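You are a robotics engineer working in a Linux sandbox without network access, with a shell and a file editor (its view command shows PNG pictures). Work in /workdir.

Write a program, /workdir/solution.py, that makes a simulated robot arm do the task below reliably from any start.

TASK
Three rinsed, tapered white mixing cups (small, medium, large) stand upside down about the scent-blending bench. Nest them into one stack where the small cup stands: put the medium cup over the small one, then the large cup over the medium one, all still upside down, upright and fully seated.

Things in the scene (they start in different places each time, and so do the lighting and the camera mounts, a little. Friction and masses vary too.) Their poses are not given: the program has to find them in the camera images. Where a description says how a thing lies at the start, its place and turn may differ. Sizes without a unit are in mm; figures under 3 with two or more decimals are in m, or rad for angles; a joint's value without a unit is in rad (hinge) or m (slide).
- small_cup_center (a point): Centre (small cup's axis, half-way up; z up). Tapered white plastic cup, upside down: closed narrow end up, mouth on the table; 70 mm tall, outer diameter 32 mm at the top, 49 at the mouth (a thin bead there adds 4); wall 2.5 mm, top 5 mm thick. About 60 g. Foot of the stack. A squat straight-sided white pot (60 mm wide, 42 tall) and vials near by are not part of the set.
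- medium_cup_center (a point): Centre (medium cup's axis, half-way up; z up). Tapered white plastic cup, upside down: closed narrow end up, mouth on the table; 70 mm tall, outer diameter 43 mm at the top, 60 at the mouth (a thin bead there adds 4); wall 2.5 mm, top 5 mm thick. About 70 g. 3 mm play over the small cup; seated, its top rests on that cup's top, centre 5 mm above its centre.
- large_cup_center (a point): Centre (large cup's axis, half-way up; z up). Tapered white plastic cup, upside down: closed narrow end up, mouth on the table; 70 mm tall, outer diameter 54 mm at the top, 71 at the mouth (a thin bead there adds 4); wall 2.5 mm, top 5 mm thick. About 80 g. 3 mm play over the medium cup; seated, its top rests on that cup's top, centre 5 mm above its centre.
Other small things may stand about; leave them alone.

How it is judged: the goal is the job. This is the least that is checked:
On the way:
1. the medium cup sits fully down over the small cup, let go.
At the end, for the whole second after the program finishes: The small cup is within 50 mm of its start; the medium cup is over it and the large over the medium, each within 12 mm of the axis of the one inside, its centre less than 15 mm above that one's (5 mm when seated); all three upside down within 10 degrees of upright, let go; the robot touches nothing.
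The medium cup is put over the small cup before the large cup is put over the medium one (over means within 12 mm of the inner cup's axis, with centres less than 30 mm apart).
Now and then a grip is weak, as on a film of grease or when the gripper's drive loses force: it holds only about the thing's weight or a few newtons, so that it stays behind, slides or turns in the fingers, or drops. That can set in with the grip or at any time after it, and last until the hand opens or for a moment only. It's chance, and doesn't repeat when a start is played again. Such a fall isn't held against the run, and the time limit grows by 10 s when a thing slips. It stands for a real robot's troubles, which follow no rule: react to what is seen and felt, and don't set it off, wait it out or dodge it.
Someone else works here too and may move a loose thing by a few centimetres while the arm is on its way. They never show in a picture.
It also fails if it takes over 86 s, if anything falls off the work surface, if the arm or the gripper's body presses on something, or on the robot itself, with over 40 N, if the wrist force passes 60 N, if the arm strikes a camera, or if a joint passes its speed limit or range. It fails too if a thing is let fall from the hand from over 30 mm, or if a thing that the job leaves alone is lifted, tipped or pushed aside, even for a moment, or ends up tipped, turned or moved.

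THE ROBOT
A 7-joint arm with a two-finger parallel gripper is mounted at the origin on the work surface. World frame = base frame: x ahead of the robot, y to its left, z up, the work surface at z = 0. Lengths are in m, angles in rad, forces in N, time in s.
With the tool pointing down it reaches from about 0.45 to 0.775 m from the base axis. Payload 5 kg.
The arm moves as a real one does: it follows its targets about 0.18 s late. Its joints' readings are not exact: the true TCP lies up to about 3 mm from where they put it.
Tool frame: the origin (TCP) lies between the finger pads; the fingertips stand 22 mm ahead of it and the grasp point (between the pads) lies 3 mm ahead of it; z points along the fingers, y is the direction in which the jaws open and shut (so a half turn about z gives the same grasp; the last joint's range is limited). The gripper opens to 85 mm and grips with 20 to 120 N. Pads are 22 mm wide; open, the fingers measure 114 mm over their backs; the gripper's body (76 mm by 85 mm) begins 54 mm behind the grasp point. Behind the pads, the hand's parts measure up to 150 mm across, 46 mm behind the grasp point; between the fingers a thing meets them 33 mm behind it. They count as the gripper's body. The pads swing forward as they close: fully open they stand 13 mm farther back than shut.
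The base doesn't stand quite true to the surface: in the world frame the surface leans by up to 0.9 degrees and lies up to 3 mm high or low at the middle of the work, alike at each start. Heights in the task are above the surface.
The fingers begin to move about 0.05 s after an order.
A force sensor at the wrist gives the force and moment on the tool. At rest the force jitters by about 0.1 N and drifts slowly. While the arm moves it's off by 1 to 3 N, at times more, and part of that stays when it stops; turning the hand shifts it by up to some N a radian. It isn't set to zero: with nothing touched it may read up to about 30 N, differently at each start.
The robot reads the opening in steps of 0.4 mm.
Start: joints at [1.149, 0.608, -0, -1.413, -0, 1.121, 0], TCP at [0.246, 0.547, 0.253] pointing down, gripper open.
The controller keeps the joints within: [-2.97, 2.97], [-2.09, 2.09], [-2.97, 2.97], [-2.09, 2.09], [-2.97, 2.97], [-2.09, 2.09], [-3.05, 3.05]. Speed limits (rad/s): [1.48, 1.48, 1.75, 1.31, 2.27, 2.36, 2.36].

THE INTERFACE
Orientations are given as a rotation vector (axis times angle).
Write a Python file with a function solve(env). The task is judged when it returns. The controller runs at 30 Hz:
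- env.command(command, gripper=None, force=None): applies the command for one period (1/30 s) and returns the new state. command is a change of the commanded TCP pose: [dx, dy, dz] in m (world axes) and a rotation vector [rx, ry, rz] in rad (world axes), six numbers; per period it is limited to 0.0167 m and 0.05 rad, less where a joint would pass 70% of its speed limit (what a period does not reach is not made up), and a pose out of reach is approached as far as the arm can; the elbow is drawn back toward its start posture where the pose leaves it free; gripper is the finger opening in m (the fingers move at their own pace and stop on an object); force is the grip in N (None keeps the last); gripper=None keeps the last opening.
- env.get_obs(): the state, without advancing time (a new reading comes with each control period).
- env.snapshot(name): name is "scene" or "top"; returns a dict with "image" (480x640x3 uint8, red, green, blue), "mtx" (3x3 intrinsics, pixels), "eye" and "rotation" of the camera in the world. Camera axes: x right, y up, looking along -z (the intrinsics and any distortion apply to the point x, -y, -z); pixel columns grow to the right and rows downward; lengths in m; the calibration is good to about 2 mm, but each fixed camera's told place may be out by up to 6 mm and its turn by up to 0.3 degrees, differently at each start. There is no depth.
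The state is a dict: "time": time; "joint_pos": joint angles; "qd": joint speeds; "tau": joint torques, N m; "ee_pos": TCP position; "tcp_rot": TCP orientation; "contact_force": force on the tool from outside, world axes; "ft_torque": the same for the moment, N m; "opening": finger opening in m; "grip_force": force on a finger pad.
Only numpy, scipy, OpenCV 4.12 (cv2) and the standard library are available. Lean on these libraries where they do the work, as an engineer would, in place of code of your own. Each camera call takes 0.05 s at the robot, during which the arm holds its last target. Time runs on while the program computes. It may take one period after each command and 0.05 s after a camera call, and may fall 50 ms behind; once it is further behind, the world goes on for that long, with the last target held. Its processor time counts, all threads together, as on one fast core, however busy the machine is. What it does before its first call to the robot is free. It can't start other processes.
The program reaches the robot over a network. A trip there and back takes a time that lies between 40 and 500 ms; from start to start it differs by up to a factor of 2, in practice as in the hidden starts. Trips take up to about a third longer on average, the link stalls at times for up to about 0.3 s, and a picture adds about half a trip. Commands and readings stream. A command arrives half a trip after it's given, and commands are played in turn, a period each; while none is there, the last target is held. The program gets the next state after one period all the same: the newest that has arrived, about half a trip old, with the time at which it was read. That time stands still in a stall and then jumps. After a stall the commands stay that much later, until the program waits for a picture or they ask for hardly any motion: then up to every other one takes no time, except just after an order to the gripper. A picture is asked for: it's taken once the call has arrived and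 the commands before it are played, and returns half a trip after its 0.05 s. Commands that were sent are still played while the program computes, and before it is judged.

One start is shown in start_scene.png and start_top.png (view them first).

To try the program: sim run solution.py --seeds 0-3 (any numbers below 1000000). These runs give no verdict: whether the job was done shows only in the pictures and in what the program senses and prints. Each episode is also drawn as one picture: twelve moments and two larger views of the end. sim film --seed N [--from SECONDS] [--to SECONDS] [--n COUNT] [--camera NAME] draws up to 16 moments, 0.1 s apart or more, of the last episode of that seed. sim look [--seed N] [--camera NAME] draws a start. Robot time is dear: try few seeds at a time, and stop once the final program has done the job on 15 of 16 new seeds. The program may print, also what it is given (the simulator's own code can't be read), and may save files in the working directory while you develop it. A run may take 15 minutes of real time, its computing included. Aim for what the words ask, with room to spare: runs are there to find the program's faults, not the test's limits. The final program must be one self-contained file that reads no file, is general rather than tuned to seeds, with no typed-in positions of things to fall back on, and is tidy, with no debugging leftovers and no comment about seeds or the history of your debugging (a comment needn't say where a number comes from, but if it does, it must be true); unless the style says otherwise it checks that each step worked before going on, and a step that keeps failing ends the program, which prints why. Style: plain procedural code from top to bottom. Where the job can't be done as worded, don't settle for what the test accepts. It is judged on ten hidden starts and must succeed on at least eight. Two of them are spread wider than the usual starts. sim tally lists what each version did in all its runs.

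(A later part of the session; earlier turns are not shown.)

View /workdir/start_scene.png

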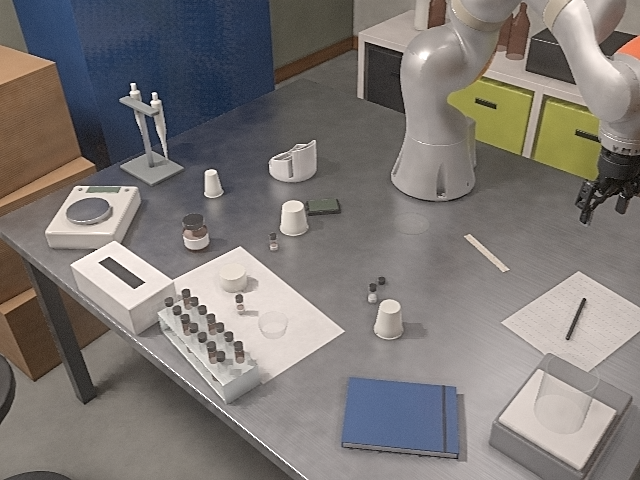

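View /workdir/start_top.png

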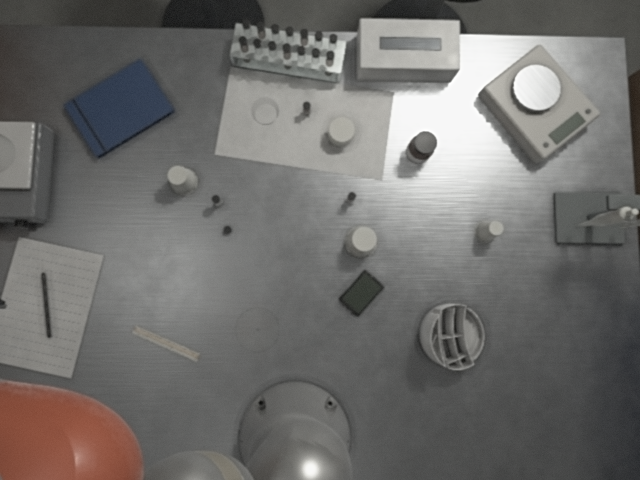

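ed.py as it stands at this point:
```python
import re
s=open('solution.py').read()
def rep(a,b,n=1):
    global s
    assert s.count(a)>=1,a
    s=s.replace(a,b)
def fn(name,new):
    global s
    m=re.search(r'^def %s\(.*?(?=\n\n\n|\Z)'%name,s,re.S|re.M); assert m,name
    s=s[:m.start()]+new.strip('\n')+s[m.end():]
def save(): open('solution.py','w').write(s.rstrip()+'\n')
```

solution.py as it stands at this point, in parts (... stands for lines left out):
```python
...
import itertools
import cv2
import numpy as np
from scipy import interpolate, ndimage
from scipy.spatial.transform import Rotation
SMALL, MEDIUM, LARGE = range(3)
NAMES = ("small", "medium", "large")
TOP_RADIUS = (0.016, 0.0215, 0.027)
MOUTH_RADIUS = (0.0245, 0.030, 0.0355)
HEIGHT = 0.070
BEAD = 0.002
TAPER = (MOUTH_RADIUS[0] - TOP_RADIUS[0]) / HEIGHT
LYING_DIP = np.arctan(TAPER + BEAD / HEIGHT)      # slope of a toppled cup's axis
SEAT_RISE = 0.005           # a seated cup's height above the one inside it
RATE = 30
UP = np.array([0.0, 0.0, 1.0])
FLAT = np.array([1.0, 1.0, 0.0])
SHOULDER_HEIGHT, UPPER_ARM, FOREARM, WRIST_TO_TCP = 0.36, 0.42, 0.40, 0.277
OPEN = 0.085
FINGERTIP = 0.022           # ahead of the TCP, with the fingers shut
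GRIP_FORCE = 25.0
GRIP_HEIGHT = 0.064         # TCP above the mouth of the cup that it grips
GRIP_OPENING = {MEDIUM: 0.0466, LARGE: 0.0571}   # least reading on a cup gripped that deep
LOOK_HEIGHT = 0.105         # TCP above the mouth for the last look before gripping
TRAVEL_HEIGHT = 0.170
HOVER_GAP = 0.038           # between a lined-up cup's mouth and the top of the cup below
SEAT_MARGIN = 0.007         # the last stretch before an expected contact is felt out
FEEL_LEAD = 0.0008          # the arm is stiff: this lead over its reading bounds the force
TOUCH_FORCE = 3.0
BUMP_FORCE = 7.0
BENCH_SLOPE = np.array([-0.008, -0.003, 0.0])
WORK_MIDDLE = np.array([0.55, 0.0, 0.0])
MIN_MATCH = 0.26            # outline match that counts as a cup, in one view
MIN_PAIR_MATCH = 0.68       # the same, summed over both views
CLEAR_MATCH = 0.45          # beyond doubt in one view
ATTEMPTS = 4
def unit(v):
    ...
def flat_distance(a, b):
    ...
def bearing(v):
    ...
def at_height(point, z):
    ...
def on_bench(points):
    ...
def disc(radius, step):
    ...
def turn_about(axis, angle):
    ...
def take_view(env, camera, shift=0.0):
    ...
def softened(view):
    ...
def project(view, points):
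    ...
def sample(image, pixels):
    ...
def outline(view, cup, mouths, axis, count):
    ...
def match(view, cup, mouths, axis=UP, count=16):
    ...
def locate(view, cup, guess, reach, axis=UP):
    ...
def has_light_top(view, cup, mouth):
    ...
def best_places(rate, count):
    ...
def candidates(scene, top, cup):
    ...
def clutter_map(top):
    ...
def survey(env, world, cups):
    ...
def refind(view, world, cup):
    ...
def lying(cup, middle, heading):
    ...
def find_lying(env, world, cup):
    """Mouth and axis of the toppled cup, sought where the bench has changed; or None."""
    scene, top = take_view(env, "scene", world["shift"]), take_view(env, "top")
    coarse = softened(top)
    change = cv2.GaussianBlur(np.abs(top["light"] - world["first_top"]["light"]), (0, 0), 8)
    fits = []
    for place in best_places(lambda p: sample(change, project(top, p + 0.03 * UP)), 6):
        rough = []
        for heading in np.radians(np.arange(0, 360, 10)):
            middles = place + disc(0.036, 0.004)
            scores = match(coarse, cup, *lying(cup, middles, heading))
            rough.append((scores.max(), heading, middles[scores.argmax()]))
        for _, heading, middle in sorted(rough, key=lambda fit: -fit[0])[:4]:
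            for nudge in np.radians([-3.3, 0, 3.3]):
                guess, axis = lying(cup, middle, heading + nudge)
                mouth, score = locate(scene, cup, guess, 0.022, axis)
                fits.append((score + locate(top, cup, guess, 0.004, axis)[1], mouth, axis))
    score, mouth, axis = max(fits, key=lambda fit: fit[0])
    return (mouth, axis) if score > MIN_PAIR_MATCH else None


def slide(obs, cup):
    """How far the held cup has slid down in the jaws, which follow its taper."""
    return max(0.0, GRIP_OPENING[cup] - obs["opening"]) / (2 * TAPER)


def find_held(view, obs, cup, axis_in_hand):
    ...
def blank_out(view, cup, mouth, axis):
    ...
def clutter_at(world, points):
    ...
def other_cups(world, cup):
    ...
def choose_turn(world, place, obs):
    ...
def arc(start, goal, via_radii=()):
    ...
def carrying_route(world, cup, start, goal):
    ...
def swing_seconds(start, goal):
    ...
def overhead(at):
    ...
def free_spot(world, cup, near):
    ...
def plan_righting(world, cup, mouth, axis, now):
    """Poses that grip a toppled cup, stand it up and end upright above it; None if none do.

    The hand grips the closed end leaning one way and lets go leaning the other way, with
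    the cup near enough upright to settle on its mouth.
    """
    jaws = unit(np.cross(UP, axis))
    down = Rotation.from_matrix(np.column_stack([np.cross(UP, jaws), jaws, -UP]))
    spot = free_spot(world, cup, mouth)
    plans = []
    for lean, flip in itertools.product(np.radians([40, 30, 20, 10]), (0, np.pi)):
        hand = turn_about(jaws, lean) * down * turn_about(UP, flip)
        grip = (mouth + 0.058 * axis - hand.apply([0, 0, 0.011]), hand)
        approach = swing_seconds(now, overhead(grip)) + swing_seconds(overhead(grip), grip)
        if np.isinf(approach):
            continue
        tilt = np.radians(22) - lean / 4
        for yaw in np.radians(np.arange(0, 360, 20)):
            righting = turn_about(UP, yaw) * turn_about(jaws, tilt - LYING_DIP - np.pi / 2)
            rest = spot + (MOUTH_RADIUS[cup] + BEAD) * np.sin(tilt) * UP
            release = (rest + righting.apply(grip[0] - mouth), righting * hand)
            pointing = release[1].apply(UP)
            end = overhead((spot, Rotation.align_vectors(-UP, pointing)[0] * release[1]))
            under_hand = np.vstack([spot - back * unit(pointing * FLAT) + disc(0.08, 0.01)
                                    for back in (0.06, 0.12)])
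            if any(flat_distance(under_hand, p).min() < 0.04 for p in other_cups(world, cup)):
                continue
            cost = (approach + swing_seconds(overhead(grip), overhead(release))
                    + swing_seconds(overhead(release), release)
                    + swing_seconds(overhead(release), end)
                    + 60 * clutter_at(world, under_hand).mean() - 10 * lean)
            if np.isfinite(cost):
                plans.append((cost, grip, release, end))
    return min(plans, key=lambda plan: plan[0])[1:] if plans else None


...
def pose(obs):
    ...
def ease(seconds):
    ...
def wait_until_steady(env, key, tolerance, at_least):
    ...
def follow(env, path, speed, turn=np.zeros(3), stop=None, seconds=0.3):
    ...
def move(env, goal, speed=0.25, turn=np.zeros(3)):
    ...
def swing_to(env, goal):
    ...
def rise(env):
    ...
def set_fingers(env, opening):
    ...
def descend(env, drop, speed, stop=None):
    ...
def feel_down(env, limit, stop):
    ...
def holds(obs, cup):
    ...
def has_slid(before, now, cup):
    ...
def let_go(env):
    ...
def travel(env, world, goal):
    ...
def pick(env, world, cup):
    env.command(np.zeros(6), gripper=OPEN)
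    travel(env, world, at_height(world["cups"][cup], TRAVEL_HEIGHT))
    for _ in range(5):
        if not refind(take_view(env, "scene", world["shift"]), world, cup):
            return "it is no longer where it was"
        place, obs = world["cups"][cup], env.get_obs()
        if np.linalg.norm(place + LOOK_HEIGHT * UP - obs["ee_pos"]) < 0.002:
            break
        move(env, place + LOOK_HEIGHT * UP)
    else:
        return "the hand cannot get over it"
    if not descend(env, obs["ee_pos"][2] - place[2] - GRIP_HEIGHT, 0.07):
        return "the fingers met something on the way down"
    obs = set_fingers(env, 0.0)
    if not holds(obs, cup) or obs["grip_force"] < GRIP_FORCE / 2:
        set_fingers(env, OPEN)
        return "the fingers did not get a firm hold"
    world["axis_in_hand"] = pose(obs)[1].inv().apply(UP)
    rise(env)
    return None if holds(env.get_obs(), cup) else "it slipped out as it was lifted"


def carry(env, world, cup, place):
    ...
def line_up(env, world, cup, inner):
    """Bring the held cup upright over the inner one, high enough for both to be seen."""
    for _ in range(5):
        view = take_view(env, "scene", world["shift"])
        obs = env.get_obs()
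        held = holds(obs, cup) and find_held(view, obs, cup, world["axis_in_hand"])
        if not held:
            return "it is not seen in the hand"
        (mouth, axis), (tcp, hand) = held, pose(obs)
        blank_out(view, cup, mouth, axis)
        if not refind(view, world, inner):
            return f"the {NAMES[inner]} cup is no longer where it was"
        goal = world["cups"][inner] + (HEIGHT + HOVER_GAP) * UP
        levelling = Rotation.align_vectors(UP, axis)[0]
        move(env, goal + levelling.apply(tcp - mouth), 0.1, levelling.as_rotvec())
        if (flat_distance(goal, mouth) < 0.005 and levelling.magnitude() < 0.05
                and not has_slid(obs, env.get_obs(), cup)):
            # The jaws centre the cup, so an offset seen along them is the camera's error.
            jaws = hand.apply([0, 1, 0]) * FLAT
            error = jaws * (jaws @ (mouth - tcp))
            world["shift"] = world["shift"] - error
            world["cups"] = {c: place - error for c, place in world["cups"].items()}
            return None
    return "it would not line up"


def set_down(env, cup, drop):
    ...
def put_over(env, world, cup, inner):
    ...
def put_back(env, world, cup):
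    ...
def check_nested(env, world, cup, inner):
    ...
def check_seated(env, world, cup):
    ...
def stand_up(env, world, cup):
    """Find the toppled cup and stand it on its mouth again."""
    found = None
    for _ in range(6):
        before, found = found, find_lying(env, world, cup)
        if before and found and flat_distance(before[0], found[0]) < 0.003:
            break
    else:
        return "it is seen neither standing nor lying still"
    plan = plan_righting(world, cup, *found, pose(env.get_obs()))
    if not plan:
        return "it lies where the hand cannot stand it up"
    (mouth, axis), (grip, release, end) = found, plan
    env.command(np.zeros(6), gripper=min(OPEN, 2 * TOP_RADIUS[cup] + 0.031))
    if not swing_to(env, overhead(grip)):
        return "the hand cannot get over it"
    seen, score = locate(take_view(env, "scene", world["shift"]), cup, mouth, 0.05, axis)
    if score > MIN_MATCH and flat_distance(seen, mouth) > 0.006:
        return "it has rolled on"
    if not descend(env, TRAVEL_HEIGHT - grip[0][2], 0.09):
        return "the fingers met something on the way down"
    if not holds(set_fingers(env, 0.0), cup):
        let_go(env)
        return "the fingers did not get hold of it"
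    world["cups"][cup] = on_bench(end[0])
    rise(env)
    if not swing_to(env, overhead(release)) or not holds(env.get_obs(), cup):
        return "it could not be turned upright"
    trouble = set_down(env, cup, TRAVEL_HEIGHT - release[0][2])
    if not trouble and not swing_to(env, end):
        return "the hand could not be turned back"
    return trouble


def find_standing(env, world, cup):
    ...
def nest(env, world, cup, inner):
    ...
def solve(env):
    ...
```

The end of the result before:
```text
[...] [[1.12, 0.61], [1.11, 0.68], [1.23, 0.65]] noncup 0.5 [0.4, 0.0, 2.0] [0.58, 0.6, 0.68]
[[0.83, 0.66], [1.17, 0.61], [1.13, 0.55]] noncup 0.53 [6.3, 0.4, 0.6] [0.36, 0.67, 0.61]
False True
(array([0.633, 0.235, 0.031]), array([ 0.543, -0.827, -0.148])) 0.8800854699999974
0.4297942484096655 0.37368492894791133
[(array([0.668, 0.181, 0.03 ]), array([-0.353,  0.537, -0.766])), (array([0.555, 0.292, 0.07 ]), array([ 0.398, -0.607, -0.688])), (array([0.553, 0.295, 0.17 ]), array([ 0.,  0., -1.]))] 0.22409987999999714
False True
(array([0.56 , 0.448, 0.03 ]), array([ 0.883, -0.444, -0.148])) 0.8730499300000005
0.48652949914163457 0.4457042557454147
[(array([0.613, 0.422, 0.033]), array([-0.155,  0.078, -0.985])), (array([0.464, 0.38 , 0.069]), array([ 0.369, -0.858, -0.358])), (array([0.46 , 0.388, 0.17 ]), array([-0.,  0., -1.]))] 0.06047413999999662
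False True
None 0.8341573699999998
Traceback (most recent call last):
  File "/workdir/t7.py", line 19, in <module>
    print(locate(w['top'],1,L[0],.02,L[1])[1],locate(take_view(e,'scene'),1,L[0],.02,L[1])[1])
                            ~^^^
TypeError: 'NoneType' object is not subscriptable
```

```bash
cd /workdir; cat > t8.py <<'E'
import solution
from solution import *
import pickle,glob,time
np.set_printoptions(precision=3,suppress=True,linewidth=200,legacy='1.25')
class E:
    def __init__(s,d): s.d=d
    def snapshot(s,n): return s.d[n]
def crop(shot,v,c,p,ax=UP):
    px=outline(v,c,p[None],ax,16)[0][0]; m=px.mean(); x0,y0=int(m.real)-30,int(m.imag)-30
    im=cv2.resize(shot['image'][y0:y0+60,x0:x0+60,::-1],None,fx=8,fy=8,interpolation=cv2.INTER_CUBIC)
    for p in px: cv2.circle(im,(int((p.real-x0+.5)*8),int((p.imag-y0+.5)*8)),1,(0,0,255),-1)
    return im
F=sorted(glob.glob('data/g_*')); ims=[]
for i,c in((11,0),(5,1),(1,2),(4,2)):
    d=pickle.load(open(F[i],'rb')); w={'cups':{},'raised':{}}; survey(E(d),w,[0,1,2]); v=take_view(E(d),'scene',w['shift']);p=w['cups'][c]
    ims.append(crop(d['scene'],v,c,p)); print(match(v,c,p+np.outer(np.arange(-10,11)*.001,unit((v['eye']-p)*FLAT)),count=32).round(2))
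solution.MIN_PAIR_MATCH=.3
for f in sorted(glob.glob('data/lying/*'))[:2]:
    s,log,ev=pickle.load(open(f,'rb')); w={'cups':{},'raised':{}}
    survey(E({x[1]:x[2] for x in s[:2]}),w,[0,1,2]); w['first_top']=w['top']; e=E({x[1]:x[2] for x in s[-2:]})
    L=find_lying(e,w,1); print(f,L)
    for n,sh in(('scene',w['shift']),('top',0)):
        v=take_view(e,n,sh); p,sc=locate(v,1,L[0],.01,L[1]); print(sc); ims.append(crop(e.d[n],v,1,p,L[1]))
cv2.imwrite('o.png',np.vstack([np.hstack(ims[:4]),np.hstack(ims[4:])]))
E
python3 t8.py
```

View /workdir/o.png

```text
[0.13 0.14 0.16 0.18 0.21 0.25 0.28 0.32 0.34 0.35 0.36 0.35 0.34 0.32 0.3  0.27 0.24 0.22 0.2  0.19 0.18]
[0.3  0.32 0.35 0.39 0.43 0.48 0.53 0.57 0.61 0.64 0.65 0.63 0.59 0.54 0.48 0.42 0.37 0.34 0.31 0.3  0.29]
[0.3  0.31 0.34 0.37 0.41 0.45 0.51 0.56 0.61 0.65 0.66 0.64 0.6  0.54 0.47 0.41 0.36 0.33 0.31 0.3  0.29]
[0.18 0.2  0.21 0.21 0.21 0.23 0.27 0.32 0.38 0.42 0.44 0.42 0.39 0.34 0.3  0.28 0.27 0.27 0.27 0.27 0.26]
data/lying/r_09432.pkl (array([0.633, 0.235, 0.031]), array([ 0.543, -0.827, -0.148]))
0.3732988940909907
0.4297942484096654
data/lying/r_36186.pkl (array([ 0.583, -0.049,  0.032]), array([-0.856,  0.494, -0.148]))
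0.13680324269517516
0.20514844200173787
```

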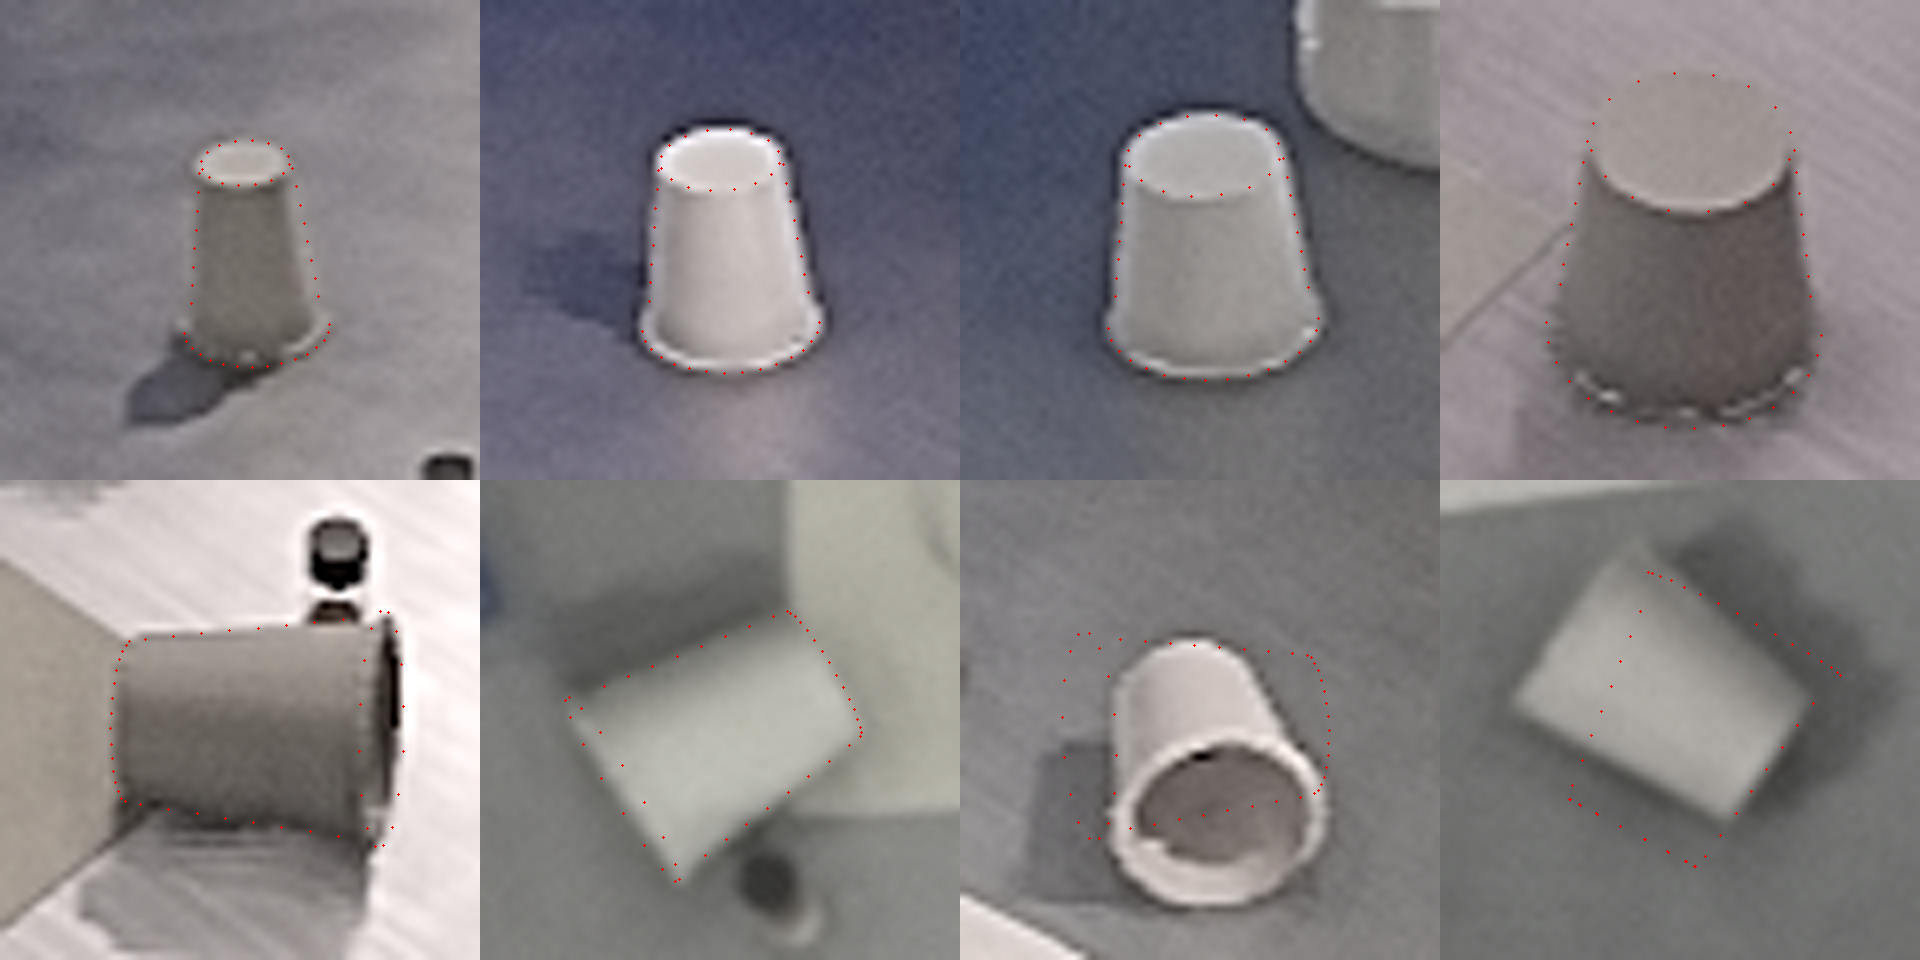

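```bash
cd /workdir; cat > e4.py <<'E'
from ed import *
rep('disc(0.036, 0.004)','disc(0.068, 0.004)');rep('*lying(cup, middles, heading))','*lying(cup, middles, heading), count=8)');rep('0.03 * UP)), 6)','0.03 * UP)), 4)');rep('-fit[0])[:4]','-fit[0])[:3]')
rep('''    found = None
    for _ in range(6):
        before, found = found, find_lying(env, world, cup)
        if before and found and flat_distance(before[0], found[0]) < 0.003:
            break
''','''    for _ in range(5):
        found = find_lying(env, world, cup)
        if found and not has_rolled(env, world, cup, *found):
            break
''')
rep('''    seen, score = locate(take_view(env, "scene", world["shift"]), cup, mouth, 0.05, axis)
    if score > MIN_MATCH and flat_distance(seen, mouth) > 0.006:
''','''    if has_rolled(env, world, cup, mouth, axis):
''')
rep('def slide(','''def has_rolled(env, world, cup, mouth, axis):
    seen, score = locate(take_view(env, "scene", world["shift"]), cup, mouth, 0.05, axis)
    return score > MIN_MATCH and flat_distance(seen, mouth) > 0.005


def slide(''')
rep('if score > MIN_PAIR_MATCH else','if score > 2 * MIN_MATCH else')
rep('''    spot = free_spot(world, cup, mouth)
''','''    beside = np.vstack([mouth + 0.062 * axis + side * jaws + disc(0.010, 0.002)
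                        for side in (-0.046, 0.046)])
    if sample(world["top"]["light"], project(world["top"], at_height(beside, 0.03))).min() < 0.45:
        return None     # a dark cap or lid is where a finger would have to go
    spot = free_spot(world, cup, mouth)
''')
save()
E
python3 e4.py; python3 t7.py | tail -18; python3 -c "
from solution import *
import pickle,glob
class E:
    def __init__(s,d): s.d=d
    def snapshot(s,n): return s.d[n]
for f,r in zip(sorted(glob.glob('data/g_*')),pickle.load(open('det.pkl','rb'))):
    t=take_view(E(pickle.load(open(f,'rb'))),'top'); print([round(float(sample(t['light'],project(t,x[4]+disc(.052,.002))).min()),2) for x in r], t['light'][160:265,205:400].min())
"
```

```text
False True
(array([0.633, 0.235, 0.031]), array([ 0.543, -0.827, -0.148])) 0.7318894599999979
0.4297942484096646 0.37368492894791133
[(array([0.668, 0.181, 0.03 ]), array([-0.353,  0.537, -0.766])), (array([0.555, 0.292, 0.07 ]), array([ 0.398, -0.607, -0.688])), (array([0.553, 0.295, 0.17 ]), array([ 0.,  0., -1.]))] 0.22794528000000014
False True
(array([0.56 , 0.448, 0.03 ]), array([ 0.883, -0.444, -0.148])) 0.6871880800000056
0.4865294991416342 0.4457042557454167
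None 0.0005364599999992947
False True
(array([0.582, 0.007, 0.032]), array([-0.591, -0.793, -0.148])) 0.6858064700000028
0.5867208274091689 0.5545658430512042
[(array([ 0.544, -0.044,  0.032]), array([ 0.384,  0.515, -0.766])), (array([0.505, 0.064, 0.071]), array([ 0.498, -0.528, -0.688])), (array([0.502, 0.067, 0.17 ]), array([-0.,  0., -1.]))] 0.22765903999999892
0.42 40 40 40 40 -- -- -- -- 40 40 40 40
0.48 40 40 40 40 10 -- -- 10 40 40 40 40
0.54 40 40 40 40 40 10 10 20 40 40 40 40
0.6 30 40 40 40 40 10 10 40 40 40 40 30
0.66 10 20 40 40 40 20 20 40 40 40 30 20
0.72 -- 10 20 40 40 30 20 40 40 30 10 --
[0.82, 0.71, 0.82] 0.45063484
[0.73, 0.72, 0.77] 0.34694946
[0.64, 0.66, 0.73] 0.41374084
[0.62, 0.65, 0.6] 0.4326258
[0.8, 0.79, 0.7] 0.45989582
[0.7, 0.75, 0.7] 0.4786661
[0.68, 0.68, 0.73] 0.3873318
[0.72, 0.77, 0.74] 0.41110945
[0.54, 0.65, 0.62] 0.48807463
[0.73, 0.76, 0.8] 0.3727416
[0.75, 0.77, 0.85] 0.38490948
[0.63, 0.67, 0.75] 0.40897247
```

```bash
cd /workdir; sed -i 's/.min() < 0.45:/.min() < 0.5:/' solution.py; cat solution.py trace.txt drop.txt > devdrop.py; sim run devdrop.py --seeds 2,3,9,10; sim tally | tail -4
```

```text
seed 2: ran (61.11 s, 2.58 s of it while the program computed)
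  peaks (forces smoothed over 0.04 s; joint_speed as a share of its limit): {'wrist_N': 13.73, 'joint_speed': 0.53}; upsets: ['medium_cup was moved 19 mm at 3.5 s']
  printed:
    Trouble with the large cup: it slipped out on the way.
    The three cups are nested.
    tag 55217 [' 6.7', ' 6.4']
seed 3: ran (34.09 s, 11.7 s of it while the program computed)
  peaks (forces smoothed over 0.04 s; joint_speed as a share of its limit): {'wrist_N': 10.22, 'joint_speed': 0.51}; upsets: ['medium_cup was moved 25 mm at 2.9 s']
  printed:
    Trouble with the medium cup: it slipped out on the way.
    The medium cup has toppled: it lies where the hand cannot stand it up.
    The medium cup has toppled: it lies where the hand cannot stand it up.
    The medium cup has toppled: it lies where the hand cannot stand it up.
    The medium cup has toppled: it lies where the hand cannot stand it up.
    Stopped at the medium cup: it could not be stood up.
    tag 47596 []
seed 9: ran (42.93 s, 16.97 s of it while the program computed)
  peaks (forces smoothed over 0.04 s; joint_speed as a share of its limit): {'wrist_N': 11.82, 'joint_speed': 0.58}; upsets: ['medium_cup was moved 22 mm at 3.7 s']
  printed:
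    Trouble with the medium cup: it slipped out on the way.
    The medium cup has toppled: it is seen neither standing nor lying still.
    The medium cup has toppled: it lies where the hand cannot stand it up.
    The medium cup has toppled: it is seen neither standing nor lying still.
    The medium cup has toppled: it lies where the hand cannot stand it up.
    Stopped at the medium cup: it could not be stood up.
    tag 36186 []
seed 10: ran (38.35 s, 4.16 s of it while the program computed)
  peaks (forces smoothed over 0.04 s; joint_speed as a share of its limit): {'wrist_N': 10.55, 'joint_speed': 0.67}
  printed:
    Trouble with the medium cup: it slipped out on the way.
    The medium cup has toppled: it could not be turned upright.
    Stopped at the medium cup: it could not be put down.
    tag 93534 []
seed 2 drawn, picture: /workdir/pics/film_32_2.png
seed 3 drawn, picture: /workdir/pics/film_32_3.png
seed 9 drawn, picture: /workdir/pics/film_32_9.png
seed 10 drawn, picture: /workdir/pics/film_32_10.png
4 run
version 5, dev.py: 6 runs, on seeds 0-1,4,6-7,11; peak wrist force 16 N, highest fall 0 mm, largest shift of a thing to be left alone 25 mm
version 6, devdrop.py: 4 runs, on seeds 5,8-9,11; peak wrist force 14 N, highest fall 79 mm, largest shift of a thing to be left alone 4 mm
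version 7, devdrop.py: 4 runs, on seeds 2-3,9-10; peak wrist force 14 N, highest fall 81 mm, largest shift of a thing to be left alone 25 mm
The program as it stands hasn't run.
```

```bash
cd /workdir; sim tally; tail -8 data/r_93534.txt; cp data/r_47596.pkl data/lying/b3.pkl; cp data/r_36186.pkl data/lying/b9.pkl; python3 -c "
import pickle,cv2,numpy as np
from solution import *
np.set_printoptions(precision=3,suppress=True,linewidth=200)
R=[]
for t in ('47596','36186','93534'):
  s,log,ev=pickle.load(open('data/r_%s.pkl'%t,'rb')); R.append(np.vstack([[x[2]['image'][...,::-1] for x in s if x[1]==n][k] for n,k in(('scene',-1),('top',1),('top',-1))]))
cv2.imwrite('o.png',np.hstack(R))
for p,o in log[::12]:
  if p=='stand_up': print(round(o['time'],1),o['ee_pos'],pose(o)[1].apply(UP),o['joint_pos'],round(o['opening'],4))"
```

View /workdir/o.png

```text
version 1, grab.py: 2 runs, on seeds 0-1; peak wrist force 0 N, highest fall 0 mm, largest shift of a thing to be left alone 0 mm
version 2, grab.py: 10 runs, on seeds 2-11; peak wrist force 0 N, highest fall 0 mm, largest shift of a thing to be left alone 0 mm
version 3, probe.py: 2 runs, on seeds 0-1; peak wrist force 41 N, highest fall 0 mm, largest shift of a thing to be left alone 1 mm
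version 4, dev.py: 4 runs, on seeds 0-3; peak wrist force 14 N, highest fall 0 mm, largest shift of a thing to be left alone 3 mm
version 5, dev.py: 6 runs, on seeds 0-1,4,6-7,11; peak wrist force 16 N, highest fall 0 mm, largest shift of a thing to be left alone 25 mm
version 6, devdrop.py: 4 runs, on seeds 5,8-9,11; peak wrist force 14 N, highest fall 79 mm, largest shift of a thing to be left alone 4 mm
version 7, devdrop.py: 4 runs, on seeds 2-3,9-10; peak wrist force 14 N, highest fall 81 mm, largest shift of a thing to be left alone 25 mm
The program as it stands hasn't run.
8.8 set_fingers ->  tcp[ 0.6031 -0.0695  0.0641] op 0.0481 24.6
10.2 pick -> None tcp[ 0.6029 -0.0694  0.1697] op 0.0481 
13.2 carry -> it slipped out on the way tcp[0.4971 0.2803 0.1701] op 0.0004 
13.5 check_nested -> it is not seen over the small cup tcp[0.4971 0.2804 0.1701] op 0.0000 ({0: array([ 0.4954,  0.2834, -0.0004]), 1: array([ 0.603 , -0.0694, -0.0002]), 2: array([ 0.4834, -0.347 ,  0.0016])}, array([-0.001 , -0.0042,  0.    ]))
17.1 survey -> False tcp[0.2456 0.5474 0.2533] op 0.0000 ({0: array([ 0.4954,  0.2834, -0.0004]), 1: array([ 0.603 , -0.0694, -0.0002]), 2: array([ 0.4834, -0.347 ,  0.0016])}, array([-0.001 , -0.0042,  0.    ]))
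18.1 survey -> True tcp[0.2456 0.5474 0.2533] op 0.0000 ({0: array([ 0.485 ,  0.3058, -0.0004]), 1: array([ 0.603 , -0.0694, -0.0002]), 2: array([ 0.4834, -0.347 ,  0.0016])}, array([-0.001 , -0.0042,  0.    ]))
26.2 set_fingers ->  tcp[0.4603 0.1621 0.0325] op 0.0477 28.7
36.2 stand_up -> it could not be turned upright tcp[0.4706 0.0398 0.1633] op 0.0477 
19.6 [0.246 0.547 0.253] [-0. -0. -1.] [ 1.162  0.608 -0.02  -1.413  0.013  1.121  0.886] 0.0
20.0 [0.255 0.54  0.251] [-0.018  0.005 -1.   ] [ 1.134  0.606 -0.018 -1.422  0.032  1.117  0.876] 0.0556
20.4 [0.299 0.501 0.241] [-0.106  0.039 -0.994] [ 0.99   0.602 -0.014 -1.461  0.132  1.109  0.821] 0.074
20.8 [0.359 0.434 0.225] [-0.227  0.112 -0.967] [ 0.769  0.615 -0.01  -1.507  0.273  1.126  0.738] 0.074
21.2 [0.413 0.344 0.206] [-0.34   0.223 -0.913] [ 0.515  0.654 -0.011 -1.54   0.406  1.183  0.657] 0.074
21.6 [0.446 0.251 0.188] [-0.411  0.347 -0.843] [ 0.281  0.712 -0.016 -1.554  0.494  1.263  0.609] 0.074
22.0 [0.458 0.185 0.175] [-0.437  0.436 -0.787] [ 0.118  0.76  -0.012 -1.557  0.528  1.321  0.599] 0.074
22.4 [0.46  0.162 0.17 ] [-0.441  0.467 -0.767] [ 0.046  0.778  0.015 -1.557  0.52   1.334  0.61 ] 0.074
22.9 [0.46  0.162 0.17 ] [-0.441  0.468 -0.766] [ 0.021  0.779  0.05  -1.557  0.5    1.325  0.626] 0.074
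23.3 [0.46  0.162 0.159] [-0.441  0.468 -0.766] [ 0.002  0.798  0.077 -1.558  0.484  1.302  0.629] 0.074
23.7 [0.46  0.162 0.135] [-0.441  0.468 -0.766] [-0.015  0.841  0.102 -1.558  0.47   1.259  0.621] 0.074
24.1 [0.461 0.162 0.102] [-0.441  0.468 -0.766] [-0.03   0.9    0.124 -1.552  0.456  1.207  0.608] 0.074
24.5 [0.46  0.162 0.071] [-0.441  0.468 -0.766] [-0.042  0.96   0.142 -1.541  0.443  1.161  0.596] 0.074
24.9 [0.46  0.162 0.046] [-0.441  0.468 -0.766] [-0.052  1.011  0.157 -1.527  0.43   1.125  0.588] 0.074
25.3 [0.46  0.162 0.033] [-0.441  0.468 -0.766] [-0.061  1.036  0.17  -1.519  0.417  1.107  0.589] 0.074
25.8 [0.46  0.162 0.032] [-0.441  0.468 -0.766] [-0.069  1.039  0.182 -1.519  0.406  1.103  0.596] 0.0682
26.1 [0.46  0.162 0.033] [-0.441  0.468 -0.765] [-0.076  1.04   0.192 -1.519  0.397  1.101  0.603] 0.0477
26.5 [0.46  0.162 0.033] [-0.441  0.468 -0.766] [-0.081  1.04   0.199 -1.519  0.391  1.1    0.608] 0.0477
26.9 [0.461 0.162 0.081] [-0.441  0.468 -0.766] [-0.089  0.949  0.211 -1.544  0.387  1.157  0.643] 0.0477
27.3 [0.461 0.162 0.155] [-0.44   0.468 -0.766] [-0.098  0.816  0.225 -1.557  0.389  1.263  0.699] 0.0477
27.8 [0.46  0.162 0.169] [-0.441  0.468 -0.766] [-0.102  0.792  0.23  -1.557  0.388  1.285  0.711] 0.0477
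28.1 [0.46  0.162 0.17 ] [-0.441  0.468 -0.766] [-0.104  0.792  0.233 -1.557  0.386  1.285  0.713] 0.0477
28.5 [0.461 0.161 0.17 ] [-0.442  0.467 -0.766] [-0.102  0.792  0.228 -1.554  0.387  1.289  0.74 ] 0.0477
28.9 [0.462 0.158 0.17 ] [-0.446  0.463 -0.766] [-0.091  0.795  0.207 -1.545  0.393  1.303  0.831] 0.0477
29.4 [0.465 0.152 0.17 ] [-0.454  0.458 -0.764] [-0.075  0.799  0.173 -1.531  0.403  1.325  0.977] 0.0477
29.7 [0.467 0.145 0.17 ] [-0.464  0.453 -0.761] [-0.057  0.807  0.134 -1.512  0.414  1.355  1.166] 0.0477
30.1 [0.471 0.136 0.17 ] [-0.477  0.449 -0.755] [-0.041  0.82   0.09  -1.487  0.428  1.392  1.401] 0.0477
30.6 [0.474 0.126 0.17 ] [-0.491  0.449 -0.747] [-0.029  0.835  0.048 -1.462  0.443  1.431  1.66 ] 0.0477
30.9 [0.478 0.116 0.17 ] [-0.503  0.453 -0.736] [-0.023  0.851  0.01  -1.437  0.458  1.47   1.93 ] 0.0477
31.4 [0.481 0.105 0.17 ] [-0.513  0.462 -0.723] [-0.023  0.869 -0.023 -1.413  0.473  1.506  2.22 ] 0.0477
31.7 [0.484 0.094 0.17 ] [-0.518  0.474 -0.712] [-0.029  0.883 -0.049 -1.393  0.487  1.536  2.496] 0.0477
32.1 [0.487 0.083 0.17 ] [-0.519  0.487 -0.702] [-0.04   0.895 -0.068 -1.378  0.5    1.559  2.768] 0.0477
32.5 [0.489 0.074 0.17 ] [-0.517  0.5   -0.695] [-0.011  0.908 -0.148 -1.368  0.55   1.592  2.988] 0.0477
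32.9 [0.49  0.065 0.169] [-0.514  0.513 -0.688] [ 0.202  0.984 -0.543 -1.362  0.788  1.732  3.044] 0.0477
33.4 [0.492 0.058 0.169] [-0.506  0.523 -0.686] [ 0.405  1.176 -1.001 -1.359  1.083  1.965  3.05 ] 0.0477
33.8 [0.482 0.048 0.166] [-0.496  0.525 -0.691] [ 0.475  1.302 -1.218 -1.4    1.221  2.091  3.053] 0.0477
34.1 [0.471 0.041 0.163] [-0.49   0.526 -0.695] [ 0.483  1.315 -1.244 -1.441  1.222  2.093  3.054] 0.0477
34.5 [0.471 0.04  0.163] [-0.489  0.526 -0.695] [ 0.484  1.316 -1.246 -1.444  1.222  2.094  3.054] 0.0477
35.0 [0.471 0.04  0.163] [-0.49   0.527 -0.695] [ 0.483  1.316 -1.245 -1.443  1.221  2.094  3.054] 0.0477
35.3 [0.471 0.04  0.163] [-0.49   0.527 -0.695] [ 0.483  1.316 -1.245 -1.444  1.221  2.094  3.054] 0.0477
35.8 [0.471 0.04  0.163] [-0.49   0.527 -0.695] [ 0.483  1.316 -1.245 -1.443  1.221  2.094  3.054] 0.0477
36.1 [0.471 0.04  0.163] [-0.49   0.527 -0.695] [ 0.483  1.316 -1.245 -1.443  1.221  2.094  3.054] 0.0477
36.5 [0.47  0.04  0.165] [-0.49   0.527 -0.695] [ 0.483  1.313 -1.245 -1.444  1.218  2.094  3.054] 0.0477
37.0 [0.47  0.039 0.17 ] [-0.489  0.527 -0.695] [ 0.483  1.301 -1.244 -1.447  1.207  2.094  3.054] 0.0477
```

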